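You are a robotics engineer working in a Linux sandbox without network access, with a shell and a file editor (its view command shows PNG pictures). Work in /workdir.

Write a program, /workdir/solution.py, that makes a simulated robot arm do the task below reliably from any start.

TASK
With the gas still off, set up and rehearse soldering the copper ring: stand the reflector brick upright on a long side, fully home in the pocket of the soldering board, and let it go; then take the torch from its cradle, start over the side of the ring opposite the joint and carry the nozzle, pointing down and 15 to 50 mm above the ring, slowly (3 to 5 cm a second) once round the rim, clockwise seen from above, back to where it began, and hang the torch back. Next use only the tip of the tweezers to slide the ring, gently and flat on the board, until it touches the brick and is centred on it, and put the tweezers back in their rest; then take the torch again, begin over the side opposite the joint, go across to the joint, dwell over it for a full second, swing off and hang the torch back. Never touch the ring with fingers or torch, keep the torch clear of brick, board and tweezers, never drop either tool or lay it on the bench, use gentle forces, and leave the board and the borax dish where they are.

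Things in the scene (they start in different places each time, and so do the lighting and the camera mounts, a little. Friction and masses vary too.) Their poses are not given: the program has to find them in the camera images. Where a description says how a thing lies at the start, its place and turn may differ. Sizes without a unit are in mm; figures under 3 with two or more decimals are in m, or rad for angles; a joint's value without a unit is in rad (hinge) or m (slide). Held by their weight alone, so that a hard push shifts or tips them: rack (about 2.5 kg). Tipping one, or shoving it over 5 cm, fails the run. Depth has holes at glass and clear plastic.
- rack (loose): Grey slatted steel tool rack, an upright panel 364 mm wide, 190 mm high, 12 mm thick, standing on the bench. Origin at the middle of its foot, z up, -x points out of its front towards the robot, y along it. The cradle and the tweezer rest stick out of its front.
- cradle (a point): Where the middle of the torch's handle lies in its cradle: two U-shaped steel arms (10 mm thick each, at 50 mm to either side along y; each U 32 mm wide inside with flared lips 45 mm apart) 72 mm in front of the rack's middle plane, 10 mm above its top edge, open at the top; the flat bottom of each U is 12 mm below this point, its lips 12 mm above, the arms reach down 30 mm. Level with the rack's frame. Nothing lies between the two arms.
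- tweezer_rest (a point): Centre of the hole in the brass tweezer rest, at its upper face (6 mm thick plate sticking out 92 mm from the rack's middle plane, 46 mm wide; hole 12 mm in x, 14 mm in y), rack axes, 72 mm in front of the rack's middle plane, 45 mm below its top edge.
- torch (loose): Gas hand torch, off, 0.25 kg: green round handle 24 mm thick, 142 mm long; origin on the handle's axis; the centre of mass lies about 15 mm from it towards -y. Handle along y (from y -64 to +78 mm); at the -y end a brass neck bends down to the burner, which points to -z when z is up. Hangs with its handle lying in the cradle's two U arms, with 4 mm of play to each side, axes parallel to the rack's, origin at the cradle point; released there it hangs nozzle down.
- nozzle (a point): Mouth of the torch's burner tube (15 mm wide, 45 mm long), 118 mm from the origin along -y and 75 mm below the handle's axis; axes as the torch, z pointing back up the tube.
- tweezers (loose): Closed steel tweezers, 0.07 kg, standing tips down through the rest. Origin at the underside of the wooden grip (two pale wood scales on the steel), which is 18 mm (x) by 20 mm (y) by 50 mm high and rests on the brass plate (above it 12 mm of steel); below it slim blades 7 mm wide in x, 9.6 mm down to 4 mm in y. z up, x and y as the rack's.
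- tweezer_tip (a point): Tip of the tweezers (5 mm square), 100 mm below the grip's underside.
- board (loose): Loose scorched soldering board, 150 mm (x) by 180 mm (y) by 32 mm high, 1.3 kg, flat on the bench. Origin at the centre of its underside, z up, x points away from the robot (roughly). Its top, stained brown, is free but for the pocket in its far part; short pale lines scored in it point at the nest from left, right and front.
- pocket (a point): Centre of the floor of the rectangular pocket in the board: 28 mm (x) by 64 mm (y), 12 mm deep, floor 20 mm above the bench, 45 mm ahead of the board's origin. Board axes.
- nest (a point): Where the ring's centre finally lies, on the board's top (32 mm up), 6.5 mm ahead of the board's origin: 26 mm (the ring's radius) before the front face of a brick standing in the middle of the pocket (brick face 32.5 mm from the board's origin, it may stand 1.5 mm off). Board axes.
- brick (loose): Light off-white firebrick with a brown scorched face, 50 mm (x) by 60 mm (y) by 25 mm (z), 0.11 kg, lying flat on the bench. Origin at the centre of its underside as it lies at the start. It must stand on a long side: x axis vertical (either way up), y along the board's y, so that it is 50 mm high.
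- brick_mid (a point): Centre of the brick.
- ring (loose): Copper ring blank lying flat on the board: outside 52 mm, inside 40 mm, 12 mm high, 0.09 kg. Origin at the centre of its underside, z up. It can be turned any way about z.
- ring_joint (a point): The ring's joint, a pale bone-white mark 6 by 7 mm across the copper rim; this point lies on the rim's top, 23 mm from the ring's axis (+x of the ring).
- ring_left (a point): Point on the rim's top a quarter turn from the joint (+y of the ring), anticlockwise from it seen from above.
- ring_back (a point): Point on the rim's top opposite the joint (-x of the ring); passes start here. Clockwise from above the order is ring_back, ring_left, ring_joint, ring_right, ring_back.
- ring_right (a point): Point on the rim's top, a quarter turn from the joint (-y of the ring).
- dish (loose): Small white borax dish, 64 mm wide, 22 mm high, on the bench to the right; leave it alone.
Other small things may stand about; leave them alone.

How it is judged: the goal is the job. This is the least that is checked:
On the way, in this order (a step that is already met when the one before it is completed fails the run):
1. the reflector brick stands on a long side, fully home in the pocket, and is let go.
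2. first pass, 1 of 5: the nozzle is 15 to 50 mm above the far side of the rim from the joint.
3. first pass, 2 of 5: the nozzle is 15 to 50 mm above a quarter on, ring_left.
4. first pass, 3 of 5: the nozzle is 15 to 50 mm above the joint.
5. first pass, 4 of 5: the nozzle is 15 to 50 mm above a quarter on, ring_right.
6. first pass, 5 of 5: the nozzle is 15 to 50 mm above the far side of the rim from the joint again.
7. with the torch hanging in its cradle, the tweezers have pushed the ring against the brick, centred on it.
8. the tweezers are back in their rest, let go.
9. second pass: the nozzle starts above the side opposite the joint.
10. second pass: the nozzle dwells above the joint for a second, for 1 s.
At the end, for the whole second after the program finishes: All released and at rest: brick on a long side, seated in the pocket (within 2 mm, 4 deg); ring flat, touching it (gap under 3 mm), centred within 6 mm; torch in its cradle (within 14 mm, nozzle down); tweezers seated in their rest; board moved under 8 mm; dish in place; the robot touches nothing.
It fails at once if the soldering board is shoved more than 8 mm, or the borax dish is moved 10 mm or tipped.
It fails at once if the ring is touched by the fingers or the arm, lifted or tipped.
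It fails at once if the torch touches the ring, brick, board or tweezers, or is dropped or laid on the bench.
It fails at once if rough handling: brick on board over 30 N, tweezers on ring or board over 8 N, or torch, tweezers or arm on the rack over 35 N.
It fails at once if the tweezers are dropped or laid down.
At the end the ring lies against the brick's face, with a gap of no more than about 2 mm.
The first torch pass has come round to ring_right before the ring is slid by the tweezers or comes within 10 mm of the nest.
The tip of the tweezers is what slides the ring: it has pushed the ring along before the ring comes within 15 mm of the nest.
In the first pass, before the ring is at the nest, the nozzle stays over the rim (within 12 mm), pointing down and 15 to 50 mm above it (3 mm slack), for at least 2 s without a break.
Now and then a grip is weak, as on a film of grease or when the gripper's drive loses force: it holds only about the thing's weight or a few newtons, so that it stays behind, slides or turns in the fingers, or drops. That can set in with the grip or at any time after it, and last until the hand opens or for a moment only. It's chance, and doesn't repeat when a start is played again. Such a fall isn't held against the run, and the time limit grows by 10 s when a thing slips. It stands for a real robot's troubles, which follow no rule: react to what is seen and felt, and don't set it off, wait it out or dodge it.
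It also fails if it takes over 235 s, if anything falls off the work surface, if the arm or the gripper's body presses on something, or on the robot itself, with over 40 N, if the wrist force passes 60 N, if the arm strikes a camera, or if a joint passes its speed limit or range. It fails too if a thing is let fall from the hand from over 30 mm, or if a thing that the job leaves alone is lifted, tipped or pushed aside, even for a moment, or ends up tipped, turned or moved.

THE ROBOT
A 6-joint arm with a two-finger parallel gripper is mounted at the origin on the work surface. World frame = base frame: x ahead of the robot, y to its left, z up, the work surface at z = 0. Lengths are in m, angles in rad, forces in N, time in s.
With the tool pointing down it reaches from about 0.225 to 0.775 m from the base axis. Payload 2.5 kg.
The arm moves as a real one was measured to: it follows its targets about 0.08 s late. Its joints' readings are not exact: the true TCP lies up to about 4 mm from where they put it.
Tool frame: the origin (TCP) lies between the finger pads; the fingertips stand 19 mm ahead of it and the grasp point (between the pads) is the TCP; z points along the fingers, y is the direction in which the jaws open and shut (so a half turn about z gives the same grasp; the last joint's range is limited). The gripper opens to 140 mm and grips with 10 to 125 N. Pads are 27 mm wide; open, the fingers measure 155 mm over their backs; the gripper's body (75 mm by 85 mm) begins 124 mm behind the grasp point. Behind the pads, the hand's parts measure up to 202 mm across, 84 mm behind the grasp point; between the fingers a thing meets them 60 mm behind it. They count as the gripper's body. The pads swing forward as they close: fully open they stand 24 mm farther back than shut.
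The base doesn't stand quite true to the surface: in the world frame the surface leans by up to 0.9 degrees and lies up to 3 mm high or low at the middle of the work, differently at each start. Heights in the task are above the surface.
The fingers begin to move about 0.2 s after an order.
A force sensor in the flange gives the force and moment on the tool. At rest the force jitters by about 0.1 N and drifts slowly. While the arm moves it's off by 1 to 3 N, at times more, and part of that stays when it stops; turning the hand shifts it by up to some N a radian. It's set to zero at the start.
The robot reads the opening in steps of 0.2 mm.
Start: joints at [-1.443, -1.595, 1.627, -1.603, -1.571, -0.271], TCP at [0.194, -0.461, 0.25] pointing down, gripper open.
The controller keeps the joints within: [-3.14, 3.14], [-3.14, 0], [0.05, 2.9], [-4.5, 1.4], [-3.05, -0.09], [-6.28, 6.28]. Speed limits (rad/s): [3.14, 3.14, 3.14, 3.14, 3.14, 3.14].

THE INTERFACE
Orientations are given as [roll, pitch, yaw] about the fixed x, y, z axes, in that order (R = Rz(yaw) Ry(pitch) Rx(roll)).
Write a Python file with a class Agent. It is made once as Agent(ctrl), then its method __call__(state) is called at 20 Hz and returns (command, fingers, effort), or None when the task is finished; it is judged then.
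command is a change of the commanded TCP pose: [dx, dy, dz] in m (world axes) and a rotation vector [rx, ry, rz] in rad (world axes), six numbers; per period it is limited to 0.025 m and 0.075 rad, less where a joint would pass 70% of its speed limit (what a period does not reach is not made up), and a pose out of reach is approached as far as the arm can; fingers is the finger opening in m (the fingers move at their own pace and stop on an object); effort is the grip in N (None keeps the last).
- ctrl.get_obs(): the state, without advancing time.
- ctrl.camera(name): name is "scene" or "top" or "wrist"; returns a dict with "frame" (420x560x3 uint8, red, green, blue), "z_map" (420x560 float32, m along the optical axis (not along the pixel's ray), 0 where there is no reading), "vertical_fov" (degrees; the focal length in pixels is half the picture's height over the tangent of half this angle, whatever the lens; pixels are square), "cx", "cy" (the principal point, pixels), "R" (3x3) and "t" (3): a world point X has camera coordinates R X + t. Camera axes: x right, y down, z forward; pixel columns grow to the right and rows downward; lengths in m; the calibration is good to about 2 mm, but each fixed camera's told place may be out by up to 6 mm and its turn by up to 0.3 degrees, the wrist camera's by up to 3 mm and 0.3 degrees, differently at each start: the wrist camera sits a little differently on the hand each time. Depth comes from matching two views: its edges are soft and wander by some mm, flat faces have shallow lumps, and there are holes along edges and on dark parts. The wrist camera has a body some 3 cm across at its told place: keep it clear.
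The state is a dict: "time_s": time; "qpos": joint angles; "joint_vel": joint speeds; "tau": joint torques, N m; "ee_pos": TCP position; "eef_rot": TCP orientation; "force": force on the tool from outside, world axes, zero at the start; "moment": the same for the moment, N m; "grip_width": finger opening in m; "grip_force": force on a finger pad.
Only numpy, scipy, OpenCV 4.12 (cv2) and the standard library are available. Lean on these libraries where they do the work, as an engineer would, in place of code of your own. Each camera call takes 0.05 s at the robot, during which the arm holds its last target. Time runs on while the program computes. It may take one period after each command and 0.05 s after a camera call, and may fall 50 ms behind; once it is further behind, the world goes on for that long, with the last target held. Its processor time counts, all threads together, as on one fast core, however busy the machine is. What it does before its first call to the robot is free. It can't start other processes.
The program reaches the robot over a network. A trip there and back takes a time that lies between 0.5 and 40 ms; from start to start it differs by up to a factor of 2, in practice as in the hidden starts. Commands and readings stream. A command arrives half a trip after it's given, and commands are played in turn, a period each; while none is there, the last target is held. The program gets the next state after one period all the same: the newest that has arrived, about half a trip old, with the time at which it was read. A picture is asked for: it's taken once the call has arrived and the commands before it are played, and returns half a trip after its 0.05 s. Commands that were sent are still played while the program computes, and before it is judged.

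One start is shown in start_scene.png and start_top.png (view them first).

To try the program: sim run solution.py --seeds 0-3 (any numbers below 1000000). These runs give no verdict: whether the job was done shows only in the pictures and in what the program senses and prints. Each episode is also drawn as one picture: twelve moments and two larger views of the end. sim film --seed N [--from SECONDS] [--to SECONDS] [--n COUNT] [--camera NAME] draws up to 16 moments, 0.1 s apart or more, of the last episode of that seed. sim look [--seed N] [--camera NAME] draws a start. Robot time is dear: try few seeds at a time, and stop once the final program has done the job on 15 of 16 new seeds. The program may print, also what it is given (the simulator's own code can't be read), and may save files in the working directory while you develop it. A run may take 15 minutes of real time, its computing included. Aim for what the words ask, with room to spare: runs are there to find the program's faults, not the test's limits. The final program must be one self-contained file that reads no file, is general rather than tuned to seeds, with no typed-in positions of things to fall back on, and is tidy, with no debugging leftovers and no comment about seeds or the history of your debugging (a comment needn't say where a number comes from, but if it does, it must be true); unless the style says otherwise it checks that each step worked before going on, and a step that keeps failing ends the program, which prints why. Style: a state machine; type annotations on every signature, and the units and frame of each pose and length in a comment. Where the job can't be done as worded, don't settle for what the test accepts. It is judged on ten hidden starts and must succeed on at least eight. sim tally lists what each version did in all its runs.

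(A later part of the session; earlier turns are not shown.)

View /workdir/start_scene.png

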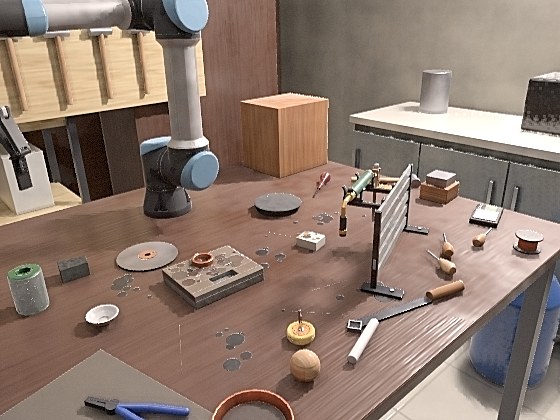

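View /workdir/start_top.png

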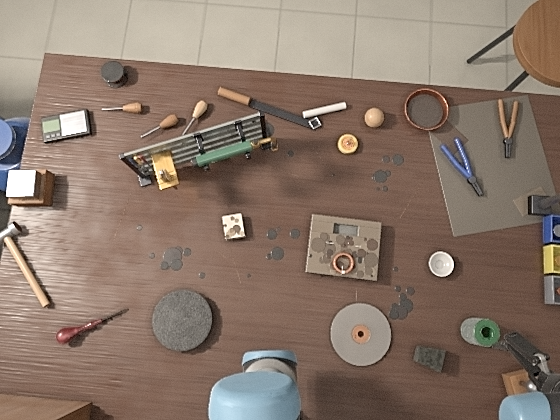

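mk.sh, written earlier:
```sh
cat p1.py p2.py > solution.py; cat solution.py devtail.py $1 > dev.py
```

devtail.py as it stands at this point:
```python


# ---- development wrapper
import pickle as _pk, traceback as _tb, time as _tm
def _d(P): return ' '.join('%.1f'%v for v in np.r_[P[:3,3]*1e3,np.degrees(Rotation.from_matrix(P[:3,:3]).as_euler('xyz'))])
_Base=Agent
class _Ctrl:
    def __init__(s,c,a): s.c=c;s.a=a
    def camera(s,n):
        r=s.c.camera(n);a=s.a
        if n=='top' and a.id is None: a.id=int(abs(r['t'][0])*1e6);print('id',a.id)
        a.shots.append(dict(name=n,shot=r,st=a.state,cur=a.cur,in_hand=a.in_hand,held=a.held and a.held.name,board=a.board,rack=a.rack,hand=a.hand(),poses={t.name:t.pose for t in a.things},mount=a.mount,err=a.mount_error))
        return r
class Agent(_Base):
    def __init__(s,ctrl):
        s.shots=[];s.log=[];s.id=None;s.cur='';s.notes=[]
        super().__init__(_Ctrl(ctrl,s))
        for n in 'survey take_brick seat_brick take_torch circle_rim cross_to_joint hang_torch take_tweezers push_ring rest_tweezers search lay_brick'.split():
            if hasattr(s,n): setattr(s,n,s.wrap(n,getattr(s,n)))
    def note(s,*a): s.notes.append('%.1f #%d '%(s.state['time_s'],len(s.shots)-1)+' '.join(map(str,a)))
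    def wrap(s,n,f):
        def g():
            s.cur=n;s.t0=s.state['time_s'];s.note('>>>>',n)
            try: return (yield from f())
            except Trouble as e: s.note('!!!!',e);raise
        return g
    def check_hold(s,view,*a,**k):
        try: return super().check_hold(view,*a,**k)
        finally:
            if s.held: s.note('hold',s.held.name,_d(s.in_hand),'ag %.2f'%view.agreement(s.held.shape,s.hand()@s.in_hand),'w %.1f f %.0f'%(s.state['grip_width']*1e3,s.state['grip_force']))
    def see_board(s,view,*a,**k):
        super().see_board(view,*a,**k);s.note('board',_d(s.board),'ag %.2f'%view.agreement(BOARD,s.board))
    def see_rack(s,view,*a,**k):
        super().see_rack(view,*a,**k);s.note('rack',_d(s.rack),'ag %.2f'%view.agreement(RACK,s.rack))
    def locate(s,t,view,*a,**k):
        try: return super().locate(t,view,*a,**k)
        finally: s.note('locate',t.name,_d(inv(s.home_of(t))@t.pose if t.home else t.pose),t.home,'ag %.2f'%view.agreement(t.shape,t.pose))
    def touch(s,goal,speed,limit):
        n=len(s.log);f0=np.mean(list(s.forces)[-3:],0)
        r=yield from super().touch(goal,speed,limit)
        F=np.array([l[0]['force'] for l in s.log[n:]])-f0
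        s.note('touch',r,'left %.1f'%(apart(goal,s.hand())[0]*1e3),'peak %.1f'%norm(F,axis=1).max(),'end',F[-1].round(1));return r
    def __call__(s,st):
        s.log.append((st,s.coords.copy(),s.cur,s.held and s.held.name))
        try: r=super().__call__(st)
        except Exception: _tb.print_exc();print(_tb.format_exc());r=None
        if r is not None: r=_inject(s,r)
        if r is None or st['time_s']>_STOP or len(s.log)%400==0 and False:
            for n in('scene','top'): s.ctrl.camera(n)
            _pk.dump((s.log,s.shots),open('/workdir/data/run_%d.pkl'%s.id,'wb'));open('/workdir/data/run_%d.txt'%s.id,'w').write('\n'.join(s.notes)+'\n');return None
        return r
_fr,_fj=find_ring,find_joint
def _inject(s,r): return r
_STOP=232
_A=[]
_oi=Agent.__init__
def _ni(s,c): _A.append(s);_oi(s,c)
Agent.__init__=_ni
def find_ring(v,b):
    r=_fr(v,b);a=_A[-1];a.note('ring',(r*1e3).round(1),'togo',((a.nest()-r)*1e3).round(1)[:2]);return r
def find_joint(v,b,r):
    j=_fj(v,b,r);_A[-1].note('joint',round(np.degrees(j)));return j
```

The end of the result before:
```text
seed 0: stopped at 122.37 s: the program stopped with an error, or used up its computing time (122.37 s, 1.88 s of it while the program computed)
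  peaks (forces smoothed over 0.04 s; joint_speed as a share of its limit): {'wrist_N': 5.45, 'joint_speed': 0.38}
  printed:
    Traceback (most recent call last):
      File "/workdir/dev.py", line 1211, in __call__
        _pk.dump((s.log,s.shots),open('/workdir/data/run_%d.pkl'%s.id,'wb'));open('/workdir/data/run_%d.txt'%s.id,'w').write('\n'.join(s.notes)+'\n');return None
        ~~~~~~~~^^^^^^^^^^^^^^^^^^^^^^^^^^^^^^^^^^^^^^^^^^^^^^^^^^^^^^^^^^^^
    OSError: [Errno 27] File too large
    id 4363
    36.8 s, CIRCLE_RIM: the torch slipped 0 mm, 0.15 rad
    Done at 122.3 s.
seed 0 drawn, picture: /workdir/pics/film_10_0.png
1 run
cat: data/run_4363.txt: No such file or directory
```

View /workdir/pics/film_10_0.png

```bash
cd /workdir; ls -la data; df -h . | tail -1; rm data/run_4363.pkl
python3 - <<'E'
s=open('devtail.py').read()
s=s.replace("""            _pk.dump((s.log,s.shots),open('/workdir/data/run_%d.pkl'%s.id,'wb'));open(""","""            _pk.dump(s.log,open('/workdir/data/run_%d.pkl'%s.id,'wb'))
            for i,x in enumerate(s.shots): _pk.dump(x,open('/workdir/data/shot_%d_%d.pkl'%(s.id,i),'wb'))
            open(""")
open('devtail.py','w').write(s)
E
sh mk.sh; sim run dev.py --seeds 1; cat data/run_28087.txt
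```

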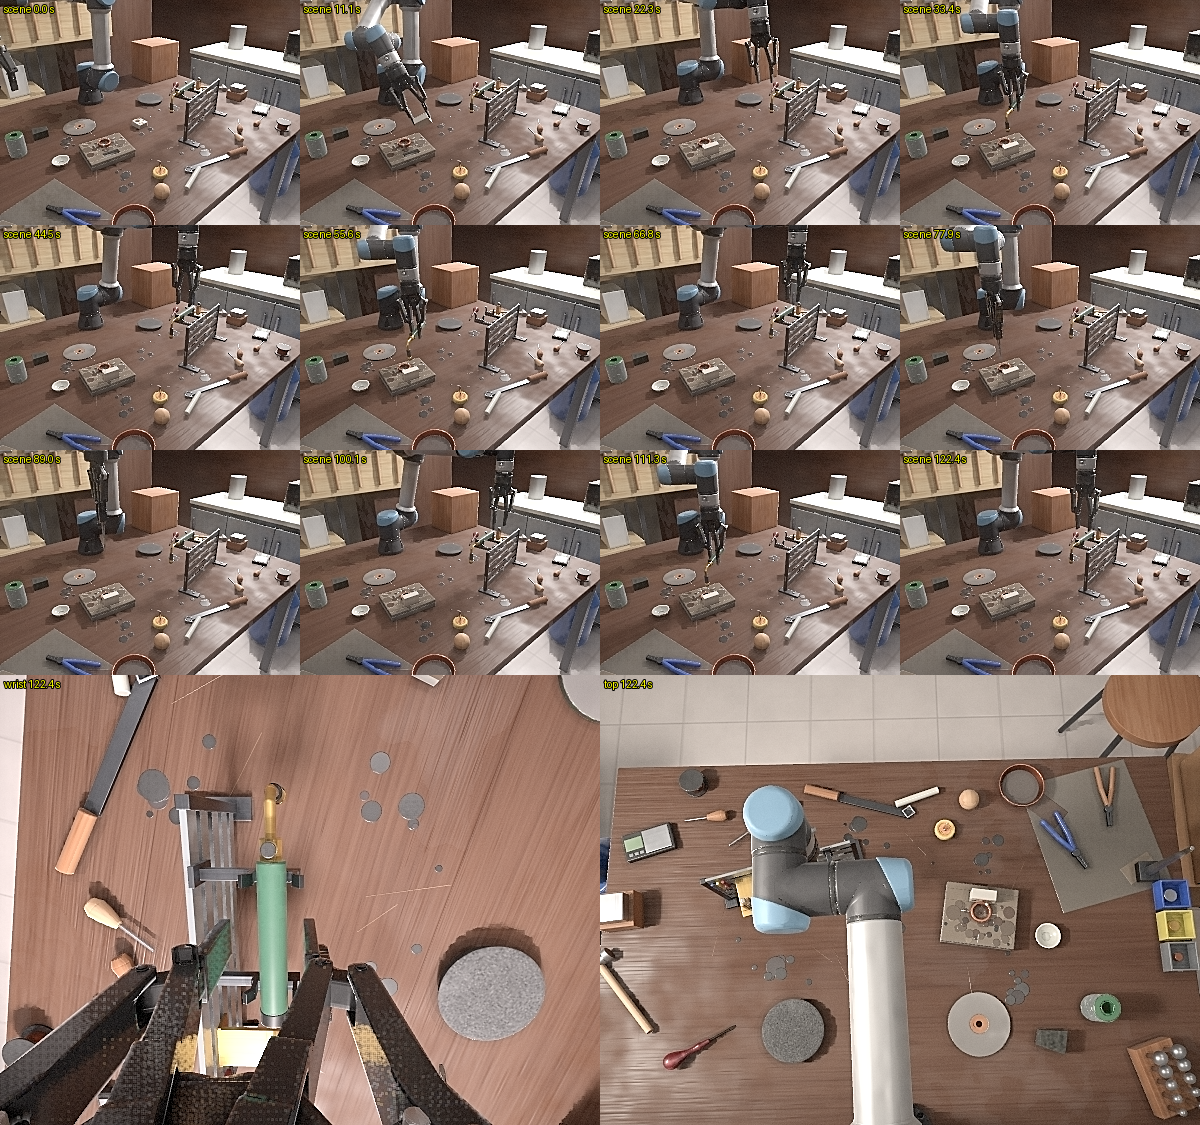

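```text
total 167832
drwxr-xr-x 2 agent agent     4096 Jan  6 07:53 .
drwxr-xr-x 4 agent agent     4096 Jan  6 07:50 ..
-rw-r--r-- 1 agent agent 25022063 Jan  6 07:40 ex_28087.pkl
-rw-r--r-- 1 agent agent 25022724 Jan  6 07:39 ex_4363.pkl
-rw-r--r-- 1 agent agent 25028673 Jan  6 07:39 ex_51361.pkl
-rw-r--r-- 1 agent agent 67108864 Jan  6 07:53 run_4363.pkl
-rw-r--r-- 1 agent agent  4940922 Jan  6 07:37 start_28087.pkl
-rw-r--r-- 1 agent agent  4940922 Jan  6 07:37 start_40434.pkl
-rw-r--r-- 1 agent agent  4940922 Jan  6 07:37 start_4363.pkl
-rw-r--r-- 1 agent agent  4940922 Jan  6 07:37 start_46.pkl
-rw-r--r-- 1 agent agent  4940922 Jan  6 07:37 start_4679.pkl
-rw-r--r-- 1 agent agent  4940922 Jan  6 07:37 start_51361.pkl
/dev/vda        252G  2.5G   79G   3% /
seed 1: ran (208.73 s, 4.38 s of it while the program computed)
  peaks (forces smoothed over 0.04 s; joint_speed as a share of its limit): {'wrist_N': 4.56, 'joint_speed': 0.41}
  printed:
    id 28087
    81.4 s, PUSH_RING: the ring does not get to the brick
    127.2 s, PUSH_RING: the ring does not get to the brick
    Done at 207.2 s.
seed 1 drawn, picture: /workdir/pics/film_11_1.png
1 run
0.0 #-1 >>>> survey
0.1 #1 >>>> take_brick
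4.2 #2 locate brick 460.1 114.2 12.0 -1.1 0.6 -73.5 False ag 0.97
6.2 #2 touch False left 0.0 peak 0.8 end [-0.2 -0.4 -0.2]
7.6 #3 hold brick 0.1 0.0 17.6 -180.0 45.1 0.0 ag 0.96 w 58.6 f 31
8.3 #4 hold brick 0.3 -0.0 17.9 180.0 45.0 0.0 ag 0.96 w 58.6 f 31
9.3 #4 >>>> seat_brick
12.8 #5 hold brick -0.1 -0.0 17.8 180.0 45.4 0.0 ag 0.96 w 58.6 f 31
12.8 #5 board 510.2 -150.5 -1.4 -0.2 1.1 -6.8 ag 0.94
14.1 #6 hold brick -0.0 -0.0 17.9 180.0 45.4 0.0 ag 0.96 w 58.6 f 31
14.1 #6 board 510.3 -150.3 -1.3 -0.3 1.1 -7.0 ag 0.98
14.8 #7 hold brick -0.1 -0.0 17.9 180.0 45.0 0.0 ag 0.96 w 58.6 f 31
14.8 #7 board 510.4 -150.3 -1.2 -0.2 1.2 -6.9 ag 0.98
18.3 #7 touch True left 1.8 peak 5.8 end [-0.1 -0.1  0.6]
20.2 #8 board 510.2 -150.0 -2.1 -0.3 1.2 -7.1 ag 0.99
20.2 #8 locate brick -0.4 0.0 0.6 0.1 0.9 0.1 True ag 0.97
20.2 #8 >>>> take_torch
23.3 #9 rack 623.7 342.8 -3.1 0.5 0.6 25.2 ag 0.94
23.3 #9 locate torch 0.2 0.4 0.8 -0.0 0.0 0.0 True ag 0.96
25.5 #9 touch False left 0.0 peak 0.7 end [-0.2  0.4  0.1]
26.9 #10 hold torch -15.1 -0.0 -8.0 179.8 -4.4 -90.0 ag 0.79 w 21.9 f 49
27.6 #11 hold torch -15.3 -0.0 -7.5 179.8 -4.6 -90.0 ag 0.78 w 21.9 f 49
28.6 #11 >>>> circle_rim
30.7 #12 hold torch -15.5 -0.0 -7.7 179.8 -2.1 -90.0 ag 0.96 w 21.9 f 49
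30.7 #12 board 510.2 -151.6 -0.9 -0.3 1.0 -7.1 ag 1.00
30.7 #12 ring [-40.1  -3.3  44. ] togo [46.   4.8]
30.7 #12 joint 276
36.8 #13 hold torch -15.3 -0.0 -7.7 179.9 -1.6 -90.0 ag 0.97 w 21.9 f 49
38.0 #13 >>>> hang_torch
38.0 #14 hold torch -15.4 -0.0 -7.8 179.8 -0.6 -90.0 ag 0.96 w 21.9 f 49
40.2 #15 hold torch -15.0 -0.0 -7.5 179.9 -0.4 -90.0 ag 0.97 w 21.9 f 49
40.2 #15 rack 623.7 342.3 -2.4 0.5 0.6 25.3 ag 0.91
42.7 #15 touch True left 2.4 peak 4.2 end [ 0.  0. -0.]
44.6 #16 rack 623.6 342.9 -3.3 0.5 0.6 25.2 ag 0.93
44.6 #16 locate torch -0.3 -1.1 1.1 0.0 0.0 -0.0 True ag 0.97
44.6 #16 >>>> take_tweezers
46.2 #17 rack 624.4 342.8 -2.6 0.5 0.6 25.1 ag 0.98
46.2 #17 locate tweezers -0.0 -0.0 0.0 0.0 0.0 -0.0 True ag 0.88
48.3 #17 touch False left 0.0 peak 1.4 end [0.8 0.6 0.2]
49.7 #18 hold tweezers -0.5 0.0 27.6 178.8 0.0 -90.0 ag 0.88 w 16.6 f 50
50.4 #19 hold tweezers -0.8 0.0 27.6 179.2 0.0 -90.0 ag 0.92 w 16.6 f 50
52.1 #19 >>>> push_ring
55.2 #20 hold tweezers -1.1 -0.0 27.6 179.5 0.0 -90.0 ag 0.93 w 16.6 f 50
55.2 #20 board 509.6 -151.1 -1.1 -0.4 1.1 -7.0 ag 0.99
55.2 #20 locate brick -0.4 -0.3 0.2 -0.1 0.0 0.3 True ag 0.96
55.2 #20 ring [-40.5  -4.5  44. ] togo [46.9  4.3]
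57.7 #20 touch False left 0.0 peak 1.0 end [0.3 0.7 0.6]
59.4 #20 touch False left 0.0 peak 1.7 end [-0.9 -0.9 -0.6]
59.4 #21 hold tweezers -0.9 -0.0 27.7 179.6 0.0 -90.0 ag 0.92 w 16.6 f 50
59.4 #21 board 509.6 -150.8 -1.0 -0.4 1.1 -6.9 ag 0.99
59.4 #21 locate brick -0.2 -0.3 -0.2 -0.0 -0.4 -0.2 True ag 0.96
59.4 #21 ring [-28.7  -3.5  44. ] togo [35.4  3.2]
61.3 #21 touch False left 0.0 peak 1.3 end [-0.6 -0.1  0.4]
61.3 #22 hold tweezers -0.8 -0.0 27.8 179.3 0.0 -90.0 ag 0.91 w 16.6 f 50
61.3 #22 board 510.0 -151.0 -0.9 -0.3 0.9 -7.0 ag 0.99
61.3 #22 locate brick -0.4 -0.1 -0.1 0.3 -0.3 0.3 True ag 0.96
61.3 #22 ring [-17.2  -2.3  44. ] togo [23.8  2.2]
63.2 #22 touch False left 0.0 peak 0.9 end [ 0.4 -0.2 -0.6]
63.2 #23 hold tweezers -1.1 -0.0 27.6 179.4 -0.0 -90.0 ag 0.93 w 16.6 f 50
63.2 #23 board 510.0 -151.0 -0.8 -0.3 0.9 -6.9 ag 0.99
63.2 #23 locate brick -0.5 -0.2 0.4 -0.3 0.4 0.1 True ag 0.96
63.2 #23 ring [-5.8 -1.3 44. ] togo [11.9  1.1]
65.0 #23 touch False left 0.0 peak 1.6 end [-0.6  0.3  0.3]
65.0 #24 hold tweezers -1.1 -0.0 27.6 179.6 -0.0 -90.0 ag 0.93 w 16.6 f 50
65.0 #24 board 510.0 -151.0 -0.7 -0.2 1.0 -7.0 ag 0.99
65.0 #24 locate brick -0.4 -0.2 0.3 -0.3 0.3 0.4 True ag 0.96
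65.0 #24 ring [ 3.  -0.7 44. ] togo [3.3 0.5]
66.9 #24 touch False left 0.0 peak 1.2 end [-1.  0.  0.]
66.9 #25 hold tweezers -1.0 -0.0 27.6 179.5 -0.0 -90.0 ag 0.92 w 16.6 f 50
66.9 #25 board 510.1 -151.1 -0.7 -0.3 0.9 -7.0 ag 0.99
66.9 #25 locate brick -0.4 -0.3 -0.8 -0.6 0.6 0.4 True ag 0.96
66.9 #25 ring [ 6.4 -0.4 44. ] togo [0.9 0.1]
68.3 #25 touch False left 0.0 peak 1.4 end [-1.1  0.7  0.3]
68.3 #26 hold tweezers -1.0 -0.0 27.8 179.6 0.0 -90.0 ag 0.93 w 16.6 f 50
68.3 #26 board 510.1 -150.9 -0.6 -0.3 0.9 -7.0 ag 0.99
68.3 #26 locate brick -0.4 -0.2 -1.3 -0.3 0.3 0.2 True ag 0.96
68.3 #26 ring [ 6.8 -0.9 44. ] togo [1.  0.6]
69.8 #26 touch True left 0.5 peak 3.1 end [-1.9 -0.3  0.3]
69.8 #27 hold tweezers -1.0 -0.0 27.9 179.4 0.0 -90.0 ag 0.93 w 16.6 f 50
69.8 #27 board 510.1 -151.2 -0.7 -0.3 1.0 -7.0 ag 0.99
69.8 #27 locate brick -0.5 -0.3 -1.3 -0.1 0.5 0.4 True ag 0.96
69.8 #27 ring [ 6.8 -0.7 44. ] togo [0.9 0.4]
71.2 #27 touch False left 0.0 peak 2.6 end [-2.4  0.6  0.1]
71.2 #28 hold tweezers -1.0 -0.0 27.8 179.5 0.0 -90.0 ag 0.93 w 16.6 f 50
71.2 #28 board 510.2 -151.1 -0.7 -0.3 0.9 -7.0 ag 0.99
71.2 #28 locate brick -0.4 0.0 -1.3 -0.6 0.5 -0.1 True ag 0.96
71.2 #28 ring [ 6.8 -0.7 44. ] togo [1.1 0.7]
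72.7 #28 touch True left 0.8 peak 3.2 end [-1.5 -0.2  0.4]
72.7 #29 hold tweezers -0.9 -0.0 27.6 179.4 0.0 -90.0 ag 0.92 w 16.6 f 50
72.7 #29 board 510.0 -151.1 -0.7 -0.3 0.9 -7.0 ag 0.99
72.7 #29 locate brick -0.4 -0.3 -1.2 -0.4 0.9 0.5 True ag 0.96
72.7 #29 ring [ 7.  -0.8 44. ] togo [0.7 0.5]
74.1 #29 touch False left 0.0 peak 2.3 end [-2.3  0.3  0.1]
74.1 #30 hold tweezers -1.0 -0.0 27.9 179.4 0.0 -90.0 ag 0.94 w 16.6 f 50
74.1 #30 board 510.1 -151.0 -0.6 -0.3 0.9 -7.0 ag 0.99
74.1 #30 locate brick -0.5 -0.3 -1.1 -0.1 1.1 0.1 True ag 0.96
74.1 #30 ring [ 6.8 -0.6 44. ] togo [0.9 0.3]
75.5 #30 touch False left 0.0 peak 2.3 end [-2.1  0.4  0.8]
75.5 #31 hold tweezers -1.0 0.0 27.9 179.5 0.0 -90.0 ag 0.91 w 16.6 f 50
75.5 #31 board 510.1 -151.0 -0.7 -0.2 0.9 -7.0 ag 0.99
75.5 #31 locate brick -0.6 -0.4 -1.2 -0.5 0.8 0.6 True ag 0.96
75.5 #31 ring [ 6.9 -0.8 44. ] togo [0.8 0.4]
76.9 #31 touch False left 0.0 peak 2.0 end [-1.9  0.2  0.1]
76.9 #32 hold tweezers -1.1 0.0 27.8 179.6 0.0 -90.0 ag 0.92 w 16.6 f 50
76.9 #32 board 510.1 -151.1 -0.7 -0.3 1.0 -7.0 ag 0.99
76.9 #32 locate brick -0.3 -0.1 -1.2 -0.7 0.5 0.2 True ag 0.96
76.9 #32 ring [ 6.8 -0.6 44. ] togo [0.9 0.5]
78.4 #32 touch False left 0.0 peak 2.9 end [-2.8 -0.2  0.2]
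78.4 #33 hold tweezers -0.8 -0.0 27.7 179.1 0.0 -90.0 ag 0.93 w 16.6 f 50
78.4 #33 board 510.1 -151.2 -0.7 -0.3 1.0 -7.0 ag 0.99
78.4 #33 locate brick -0.4 0.0 -1.5 -0.4 0.2 -0.1 True ag 0.96
78.4 #33 ring [ 7.1 -0.5 44. ] togo [0.9 0.6]
79.8 #33 touch False left 0.0 peak 3.0 end [-2.9  0.5  0.7]
81.4 #33 !!!! the ring does not get to the brick
81.4 #33 >>>> rest_tweezers
81.4 #34 hold tweezers -1.0 0.0 27.6 179.3 0.0 -90.0 ag 0.93 w 16.6 f 50
84.6 #35 hold tweezers -0.8 -0.0 27.8 179.3 0.0 -90.0 ag 0.93 w 16.6 f 50
84.6 #35 rack 624.5 342.8 -2.8 0.5 0.6 25.2 ag 0.96
85.7 #36 hold tweezers -0.9 0.0 27.8 179.4 0.0 -90.0 ag 0.94 w 16.6 f 50
85.7 #36 rack 624.4 343.0 -2.6 0.5 0.6 25.2 ag 0.98
87.8 #36 touch False left 0.0 peak 1.2 end [ 0.3 -0.   0.2]
89.9 #36 touch False left 0.0 peak 1.2 end [-0.5  0.3 -0.5]
91.2 #36 touch True left 1.6 peak 5.1 end [ 0.4 -0.4  0.1]
93.2 #37 rack 624.3 343.0 -2.6 0.5 0.6 25.1 ag 0.98
93.2 #37 locate tweezers 0.0 0.0 0.0 -0.0 0.0 0.0 True ag 0.85
93.2 #37 >>>> take_tweezers
93.9 #38 rack 624.3 343.1 -2.5 0.5 0.6 25.2 ag 0.98
93.9 #38 locate tweezers 0.0 -0.0 0.0 0.0 0.0 -0.0 True ag 0.88
95.9 #38 touch False left 0.0 peak 1.6 end [-0.2 -0.4 -1. ]
97.4 #39 hold tweezers 0.1 -0.0 27.6 179.5 0.0 -90.0 ag 0.92 w 17.0 f 39
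98.0 #40 hold tweezers 0.2 0.0 27.7 179.5 0.0 -90.0 ag 0.91 w 17.0 f 39
99.7 #40 >>>> push_ring
102.8 #41 hold tweezers 0.2 0.0 27.7 179.4 0.0 -90.0 ag 0.91 w 17.0 f 39
102.8 #41 board 509.5 -151.1 -1.0 -0.3 1.1 -7.0 ag 0.99
102.8 #41 locate brick -0.4 -0.3 -1.8 -0.8 -0.2 0.4 True ag 0.95
102.8 #41 ring [ 7.6 -1.3 44. ] togo [0.7 1. ]
105.4 #41 touch False left 0.0 peak 1.2 end [ 0.2 -0.5 -0.2]
106.9 #41 touch True left 0.7 peak 3.1 end [-2.7  0.4 -0.3]
106.9 #42 hold tweezers -0.0 0.0 27.8 179.5 0.0 -90.0 ag 0.89 w 17.0 f 39
106.9 #42 board 510.1 -151.1 -0.5 -0.2 0.9 -7.0 ag 0.99
106.9 #42 locate brick -0.6 -0.2 -1.0 -0.2 1.0 0.3 True ag 0.96
106.9 #42 ring [ 6.9 -0.9 44. ] togo [0.6 0.7]
108.3 #42 touch False left 0.0 peak 2.2 end [-2.  -0.2  1. ]
108.3 #43 hold tweezers 0.1 0.0 27.8 179.5 0.0 -90.0 ag 0.92 w 17.0 f 39
108.3 #43 board 510.1 -151.1 -0.7 -0.4 1.0 -7.0 ag 0.99
108.3 #43 locate brick -0.3 0.0 -1.3 -0.3 0.3 -0.1 True ag 0.96
108.3 #43 ring [ 6.7 -0.6 44. ] togo [1.1 0.6]
109.8 #43 touch False left 0.0 peak 2.7 end [-2.4  0.3  0.1]
109.8 #44 hold tweezers -0.0 0.0 27.9 179.5 0.0 -90.0 ag 0.91 w 17.0 f 39
109.8 #44 board 510.2 -151.0 -0.7 -0.4 1.0 -7.0 ag 1.00
109.8 #44 locate brick -0.3 -0.3 -1.2 -0.6 0.6 0.2 True ag 0.96
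109.8 #44 ring [ 7. -1. 44.] togo [0.7 0.7]
111.2 #44 touch False left 0.0 peak 2.4 end [-2.1  0.6  1.1]
111.2 #45 hold tweezers 0.1 0.0 27.7 179.5 -0.0 -90.0 ag 0.91 w 17.0 f 39
111.2 #45 board 510.1 -151.1 -0.7 -0.3 1.0 -7.0 ag 1.00
111.2 #45 locate brick -0.2 -0.2 -1.2 -0.6 0.3 0.2 True ag 0.96
111.2 #45 ring [ 7.  -0.9 44. ] togo [0.7 0.7]
112.6 #45 touch False left 0.0 peak 2.6 end [-2.5  0.4  0.5]
112.6 #46 hold tweezers 0.1 0.0 27.9 179.4 -0.0 -90.0 ag 0.90 w 17.0 f 39
112.6 #46 board 510.2 -151.1 -0.7 -0.4 0.9 -7.0 ag 0.99
112.6 #46 locate brick -0.4 -0.2 -1.3 -0.7 0.3 -0.2 True ag 0.96
112.6 #46 ring [ 6.7 -0.9 44. ] togo [1.1 0.6]
114.1 #46 touch False left 0.0 peak 2.8 end [-2.6 -0.1  1.1]
114.1 #47 hold tweezers 0.2 0.0 27.9 179.4 0.0 -90.0 ag 0.91 w 17.0 f 39
114.1 #47 board 510.2 -151.0 -0.6 -0.2 0.8 -7.0 ag 1.00
114.1 #47 locate brick -0.6 -0.2 -1.2 -0.2 0.8 0.1 True ag 0.96
114.1 #47 ring [ 7.1 -1.1 44. ] togo [0.6 0.9]
115.5 #47 touch False left 0.0 peak 2.4 end [-2.3  0.2  0.7]
115.5 #48 hold tweezers 0.1 0.0 27.9 179.6 0.0 -90.0 ag 0.91 w 17.0 f 39
115.5 #48 board 510.2 -151.0 -0.5 -0.2 0.8 -7.0 ag 0.99
115.5 #48 locate brick -0.7 -0.2 -1.4 -0.4 0.8 0.3 True ag 0.96
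115.5 #48 ring [ 6.9 -0.7 44. ] togo [1.  0.5]
117.0 #48 touch False left 0.0 peak 2.8 end [-2.6  0.9  0.4]
117.0 #49 hold tweezers 0.1 0.0 27.9 179.5 0.0 -90.0 ag 0.89 w 17.0 f 39
117.0 #49 board 510.2 -151.1 -0.7 -0.4 1.0 -7.0 ag 0.99
117.0 #49 locate brick -0.3 -0.3 -1.2 -0.4 0.5 0.1 True ag 0.96
117.0 #49 ring [ 6.8 -1.  44. ] togo [0.9 0.7]
118.4 #49 touch False left 0.0 peak 2.8 end [-2.7 -0.6  0.3]
118.4 #50 hold tweezers 0.0 -0.0 27.8 179.6 0.0 -90.0 ag 0.90 w 17.0 f 39
118.4 #50 board 510.2 -151.1 -0.7 -0.2 1.0 -7.0 ag 0.99
118.4 #50 locate brick -0.4 -0.2 -1.3 -0.3 0.4 0.2 True ag 0.96
118.4 #50 ring [ 6.5 -0.7 44. ] togo [1.3 0.6]
120.0 #50 touch False left 0.0 peak 3.0 end [-2.9 -0.2  0.4]
120.0 #51 hold tweezers 0.1 0.0 27.8 179.3 0.0 -90.0 ag 0.92 w 17.0 f 39
120.0 #51 board 510.2 -151.0 -0.6 -0.2 1.0 -7.0 ag 0.99
120.0 #51 locate brick -0.5 -0.2 -1.1 -0.1 0.7 -0.1 True ag 0.96
120.0 #51 ring [ 7.  -1.2 44. ] togo [0.6 0.9]
121.4 #51 touch False left 0.0 peak 1.7 end [-1.1  0.8  0.6]
121.4 #52 hold tweezers 0.2 0.0 27.9 179.4 0.0 -90.0 ag 0.91 w 17.0 f 39
121.4 #52 board 510.2 -151.0 -0.7 -0.4 0.9 -7.0 ag 1.00
121.4 #52 locate brick -0.4 -0.4 -1.1 -0.4 0.8 0.1 True ag 0.96
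121.4 #52 ring [ 6.9 -1.1 44. ] togo [0.7 0.7]
122.8 #52 touch False left 0.0 peak 2.8 end [-2.5 -0.   0.9]
122.8 #53 hold tweezers 0.2 0.0 27.8 179.5 0.0 -90.0 ag 0.90 w 17.0 f 39
122.8 #53 board 510.2 -151.0 -0.6 -0.2 0.9 -7.0 ag 0.99
122.8 #53 locate brick -0.5 -0.2 -1.2 0.0 0.6 0.0 True ag 0.96
122.8 #53 ring [ 7.  -1.2 44. ] togo [0.7 1. ]
124.1 #53 touch False left 0.0 peak 2.3 end [-1.9  0.4 -0.2]
124.1 #54 hold tweezers 0.1 -0.0 27.9 179.5 0.0 -90.0 ag 0.91 w 17.0 f 39
124.1 #54 board 510.2 -151.1 -0.6 -0.4 0.9 -7.0 ag 0.99
124.1 #54 locate brick -0.5 -0.3 -1.0 -0.1 0.9 0.1 True ag 0.96
124.1 #54 ring [ 6.6 -1.1 44. ] togo [0.9 0.7]
125.6 #54 touch False left 0.0 peak 2.3 end [-2.2 -0.4  0.3]
127.2 #54 !!!! the ring does not get to the brick
127.2 #54 >>>> rest_tweezers
127.2 #55 hold tweezers 0.1 -0.0 27.7 179.4 0.0 -90.0 ag 0.91 w 17.0 f 39
130.4 #56 hold tweezers 0.0 -0.0 27.8 179.5 0.0 -90.0 ag 0.88 w 17.0 f 39
130.4 #56 rack 624.5 342.8 -2.6 0.5 0.6 25.2 ag 0.97
131.5 #57 hold tweezers 0.1 0.0 27.8 179.3 0.0 -90.0 ag 0.92 w 17.0 f 39
131.5 #57 rack 624.4 343.0 -2.6 0.5 0.6 25.2 ag 0.97
133.7 #57 touch False left 0.0 peak 1.1 end [ 0.7  0.1 -0.3]
135.8 #57 touch False left 0.0 peak 1.3 end [ 0.5  0.1 -0.1]
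137.1 #57 touch True left 1.6 peak 5.7 end [-0.7  0.7  0.5]
139.1 #58 rack 624.3 342.9 -2.8 0.5 0.6 25.1 ag 0.98
139.1 #58 locate tweezers 0.0 0.0 0.0 0.0 0.0 -0.0 True ag 0.86
139.1 #58 >>>> take_tweezers
139.8 #59 rack 624.3 343.1 -2.6 0.5 0.6 25.2 ag 0.97
139.8 #59 locate tweezers 0.0 -0.0 0.0 0.0 0.0 0.0 True ag 0.84
141.8 #59 touch False left 0.0 peak 1.1 end [0.1 0.8 0.5]
143.3 #60 hold tweezers 0.4 -0.0 27.5 179.1 0.0 -90.0 ag 0.92 w 17.0 f 39
143.9 #61 hold tweezers 0.4 -0.0 27.7 179.1 0.0 -90.0 ag 0.91 w 17.0 f 39
145.6 #61 >>>> push_ring
148.7 #62 hold tweezers 0.2 -0.0 27.6 179.4 0.0 -90.0 ag 0.91 w 17.0 f 39
148.7 #62 board 509.5 -151.3 -0.9 -0.3 1.0 -7.1 ag 0.99
148.7 #62 locate brick -0.5 -0.1 -1.9 -0.6 -0.3 0.6 True ag 0.96
148.7 #62 ring [ 7.7 -1.2 44. ] togo [0.7 1.1]
151.4 #62 touch False left 0.0 peak 1.0 end [ 0.7  0.1 -0.1]
153.0 #62 touch True left 0.2 peak 3.3 end [-2.5  0.2 -0.4]
153.0 #63 hold tweezers 0.1 -0.0 27.9 179.5 0.0 -90.0 ag 0.89 w 17.0 f 39
153.0 #63 board 510.1 -151.3 -0.6 -0.3 0.9 -7.0 ag 1.00
153.0 #63 locate brick -0.5 0.2 -1.3 -0.4 0.5 0.1 True ag 0.96
153.0 #63 ring [ 6.9 -0.7 44. ] togo [0.9 1. ]
154.5 #63 touch False left 0.0 peak 2.8 end [-2.7  0.4  0.4]
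154.5 #64 hold tweezers 0.2 -0.0 27.8 179.4 0.0 -90.0 ag 0.91 w 17.0 f 39
154.5 #64 board 510.2 -151.1 -0.6 -0.3 0.9 -7.0 ag 1.00
154.5 #64 locate brick -0.4 -0.1 -1.3 -0.2 0.3 0.1 True ag 0.96
154.5 #64 ring [ 7.  -1.3 44. ] togo [0.9 1.1]
156.0 #64 touch True left 0.1 peak 3.2 end [-2.7  0.3  0.1]
156.0 #65 hold tweezers 0.1 -0.0 27.8 179.5 0.0 -90.0 ag 0.90 w 17.0 f 39
156.0 #65 board 510.2 -151.1 -0.6 -0.3 0.9 -7.0 ag 0.99
156.0 #65 locate brick -0.4 -0.3 -1.1 -0.6 0.7 0.1 True ag 0.96
156.0 #65 ring [ 6.9 -1.1 44. ] togo [0.7 0.8]
157.3 #65 touch False left 0.0 peak 2.5 end [-2.3  0.2  0.8]
157.3 #66 hold tweezers 0.1 -0.0 27.7 179.4 0.0 -90.0 ag 0.90 w 17.0 f 39
157.3 #66 board 510.1 -151.1 -0.7 -0.2 0.9 -7.0 ag 0.99
157.3 #66 locate brick -0.5 -0.2 -1.3 -0.6 0.6 0.3 True ag 0.96
157.3 #66 ring [ 7.1 -1.1 44. ] togo [0.7 1. ]
158.7 #66 touch False left 0.0 peak 2.0 end [-1.8 -0.4  0.2]
158.7 #67 hold tweezers -0.0 -0.0 27.7 179.5 0.0 -90.0 ag 0.90 w 17.0 f 39
158.7 #67 board 510.2 -151.0 -0.6 -0.2 0.9 -7.0 ag 0.99
158.7 #67 locate brick -0.6 -0.4 -1.3 -0.5 0.5 0.4 True ag 0.96
158.7 #67 ring [ 7.  -1.2 44. ] togo [0.8 0.7]
160.2 #67 touch False left 0.0 peak 2.9 end [-2.8  0.2  0.6]
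160.2 #68 hold tweezers 0.1 -0.0 27.8 179.5 0.0 -90.0 ag 0.92 w 17.0 f 39
160.2 #68 board 510.1 -151.2 -0.6 -0.3 1.0 -7.0 ag 1.00
160.2 #68 locate brick -0.4 0.0 -1.2 -0.3 0.6 0.5 True ag 0.96
160.2 #68 ring [ 7.  -1.1 44. ] togo [0.7 1.1]
161.5 #68 touch False left 0.0 peak 2.9 end [-2.6  0.8  0.9]
161.5 #69 hold tweezers 0.1 -0.0 27.8 179.5 0.0 -90.0 ag 0.89 w 17.0 f 39
161.5 #69 board 510.1 -151.3 -0.6 -0.3 1.0 -7.0 ag 0.99
161.5 #69 locate brick -0.4 0.1 -1.3 -0.5 0.3 -0.0 True ag 0.96
161.5 #69 ring [ 6.6 -1.  44. ] togo [1.2 1.2]
163.0 #69 touch False left 0.0 peak 2.7 end [-2.5 -0.1  0.6]
163.0 #70 hold tweezers 0.1 -0.0 27.7 179.5 0.0 -90.0 ag 0.90 w 17.0 f 39
163.0 #70 board 510.1 -151.3 -0.6 -0.3 0.9 -7.0 ag 0.99
163.0 #70 locate brick -0.4 0.2 -1.2 -1.3 0.7 0.4 True ag 0.95
163.0 #70 ring [ 6.9 -0.9 44. ] togo [0.8 1.1]
164.5 #70 touch False left 0.0 peak 2.2 end [-2.1 -0.6  0.4]
164.5 #71 hold tweezers 0.2 -0.0 27.7 179.3 0.0 -90.0 ag 0.92 w 17.0 f 39
164.5 #71 board 510.2 -151.2 -0.7 -0.4 0.9 -7.0 ag 1.00
164.5 #71 locate brick -0.3 -0.1 -1.2 -0.2 0.6 0.1 True ag 0.96
164.5 #71 ring [ 6.9 -1.2 44. ] togo [0.8 1.1]
166.0 #71 touch False left 0.0 peak 2.8 end [-2.8  0.2  0.3]
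166.0 #72 hold tweezers 0.1 0.0 27.8 179.5 0.0 -90.0 ag 0.89 w 17.0 f 39
166.0 #72 board 510.2 -151.1 -0.6 -0.3 0.9 -7.0 ag 1.00
166.0 #72 locate brick -0.5 -0.2 -1.4 0.1 0.2 0.3 True ag 0.96
166.0 #72 ring [ 7.2 -1.3 44. ] togo [0.7 1.1]
167.3 #72 touch False left 0.0 peak 2.4 end [-2.3  0.5  0.4]
167.3 #73 hold tweezers 0.1 -0.0 27.8 179.3 0.0 -90.0 ag 0.90 w 17.0 f 39
167.3 #73 board 510.1 -151.2 -0.6 -0.4 1.0 -7.0 ag 0.99
167.3 #73 locate brick -0.5 0.1 -1.3 -0.5 0.4 0.1 True ag 0.96
167.3 #73 ring [ 6.9 -1.7 44. ] togo [0.9 1.8]
170.2 #73 touch False left 0.0 peak 1.1 end [-0.3 -0.9  0.4]
172.0 #73 touch False left 0.0 peak 1.3 end [-0.2  0.4  0.1]
172.0 #74 hold tweezers 0.4 -0.0 27.6 179.3 0.0 -90.0 ag 0.91 w 17.0 f 39
172.0 #74 board 510.0 -151.0 -0.7 -0.4 1.0 -7.1 ag 0.99
172.0 #74 locate brick -0.2 0.1 -1.1 0.5 0.0 -0.1 True ag 0.93
172.0 #74 ring [ 7.5 -1.6 44. ] togo [0.1 1.7]
173.8 #74 >>>> rest_tweezers
173.8 #75 hold tweezers 0.1 0.0 27.6 179.4 0.0 -90.0 ag 0.91 w 17.0 f 39
177.1 #76 hold tweezers -0.1 0.0 27.6 179.7 0.0 -90.0 ag 0.94 w 17.0 f 39
177.1 #76 rack 624.6 342.7 -2.7 0.5 0.6 25.2 ag 0.96
178.2 #77 hold tweezers 0.2 -0.0 27.7 179.3 0.0 -90.0 ag 0.88 w 17.0 f 39
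178.2 #77 rack 624.6 342.8 -2.5 0.5 0.6 25.2 ag 0.97
180.3 #77 touch False left 0.0 peak 1.3 end [ 1.   0.6 -0.3]
182.5 #77 touch False left 0.0 peak 1.7 end [-0.8  0.6  0.2]
183.8 #77 touch True left 1.6 peak 5.0 end [ 0.2 -0.6  0.4]
185.7 #78 rack 624.2 343.0 -2.6 0.5 0.6 25.2 ag 0.97
185.7 #78 locate tweezers 0.0 0.0 0.0 0.0 0.0 -0.0 True ag 0.84
185.7 #78 >>>> take_torch
187.1 #79 rack 623.6 342.8 -3.1 0.5 0.6 25.2 ag 0.94
187.1 #79 locate torch -0.2 -0.3 1.0 0.0 0.0 -0.0 True ag 0.98
189.2 #79 touch False left 0.0 peak 1.0 end [ 0.4 -0.4  0.5]
190.6 #80 hold torch -15.0 0.0 -8.0 179.7 -3.8 -90.0 ag 0.83 w 21.9 f 50
191.3 #81 hold torch -15.1 0.0 -7.4 179.8 0.0 -90.0 ag 0.97 w 21.9 f 49
192.3 #81 >>>> cross_to_joint
194.4 #82 hold torch -15.4 0.0 -7.6 179.9 0.2 -90.0 ag 0.97 w 21.9 f 49
194.4 #82 board 510.3 -151.8 -0.5 -0.4 0.8 -7.1 ag 1.00
194.4 #82 ring [ 7.5 -0.3 44. ] togo [-0.1  1.2]
194.4 #82 joint 282
198.6 #83 hold torch -15.3 0.0 -7.5 179.7 -3.9 -90.0 ag 0.84 w 21.9 f 49
199.8 #83 >>>> hang_torch
199.8 #84 hold torch -15.5 0.0 -7.5 179.8 -2.8 -90.0 ag 0.94 w 21.9 f 49
202.1 #85 hold torch -15.0 -0.0 -7.4 179.8 -1.4 -90.0 ag 0.98 w 21.9 f 49
202.1 #85 rack 623.5 342.5 -2.8 0.5 0.6 25.3 ag 0.93
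204.6 #85 touch True left 2.7 peak 5.3 end [ 0.2 -0.7  0.7]
206.6 #86 rack 623.5 342.7 -3.2 0.5 0.6 25.2 ag 0.94
206.6 #86 locate torch 0.1 -0.9 0.9 0.0 0.0 -0.0 True ag 0.98
```

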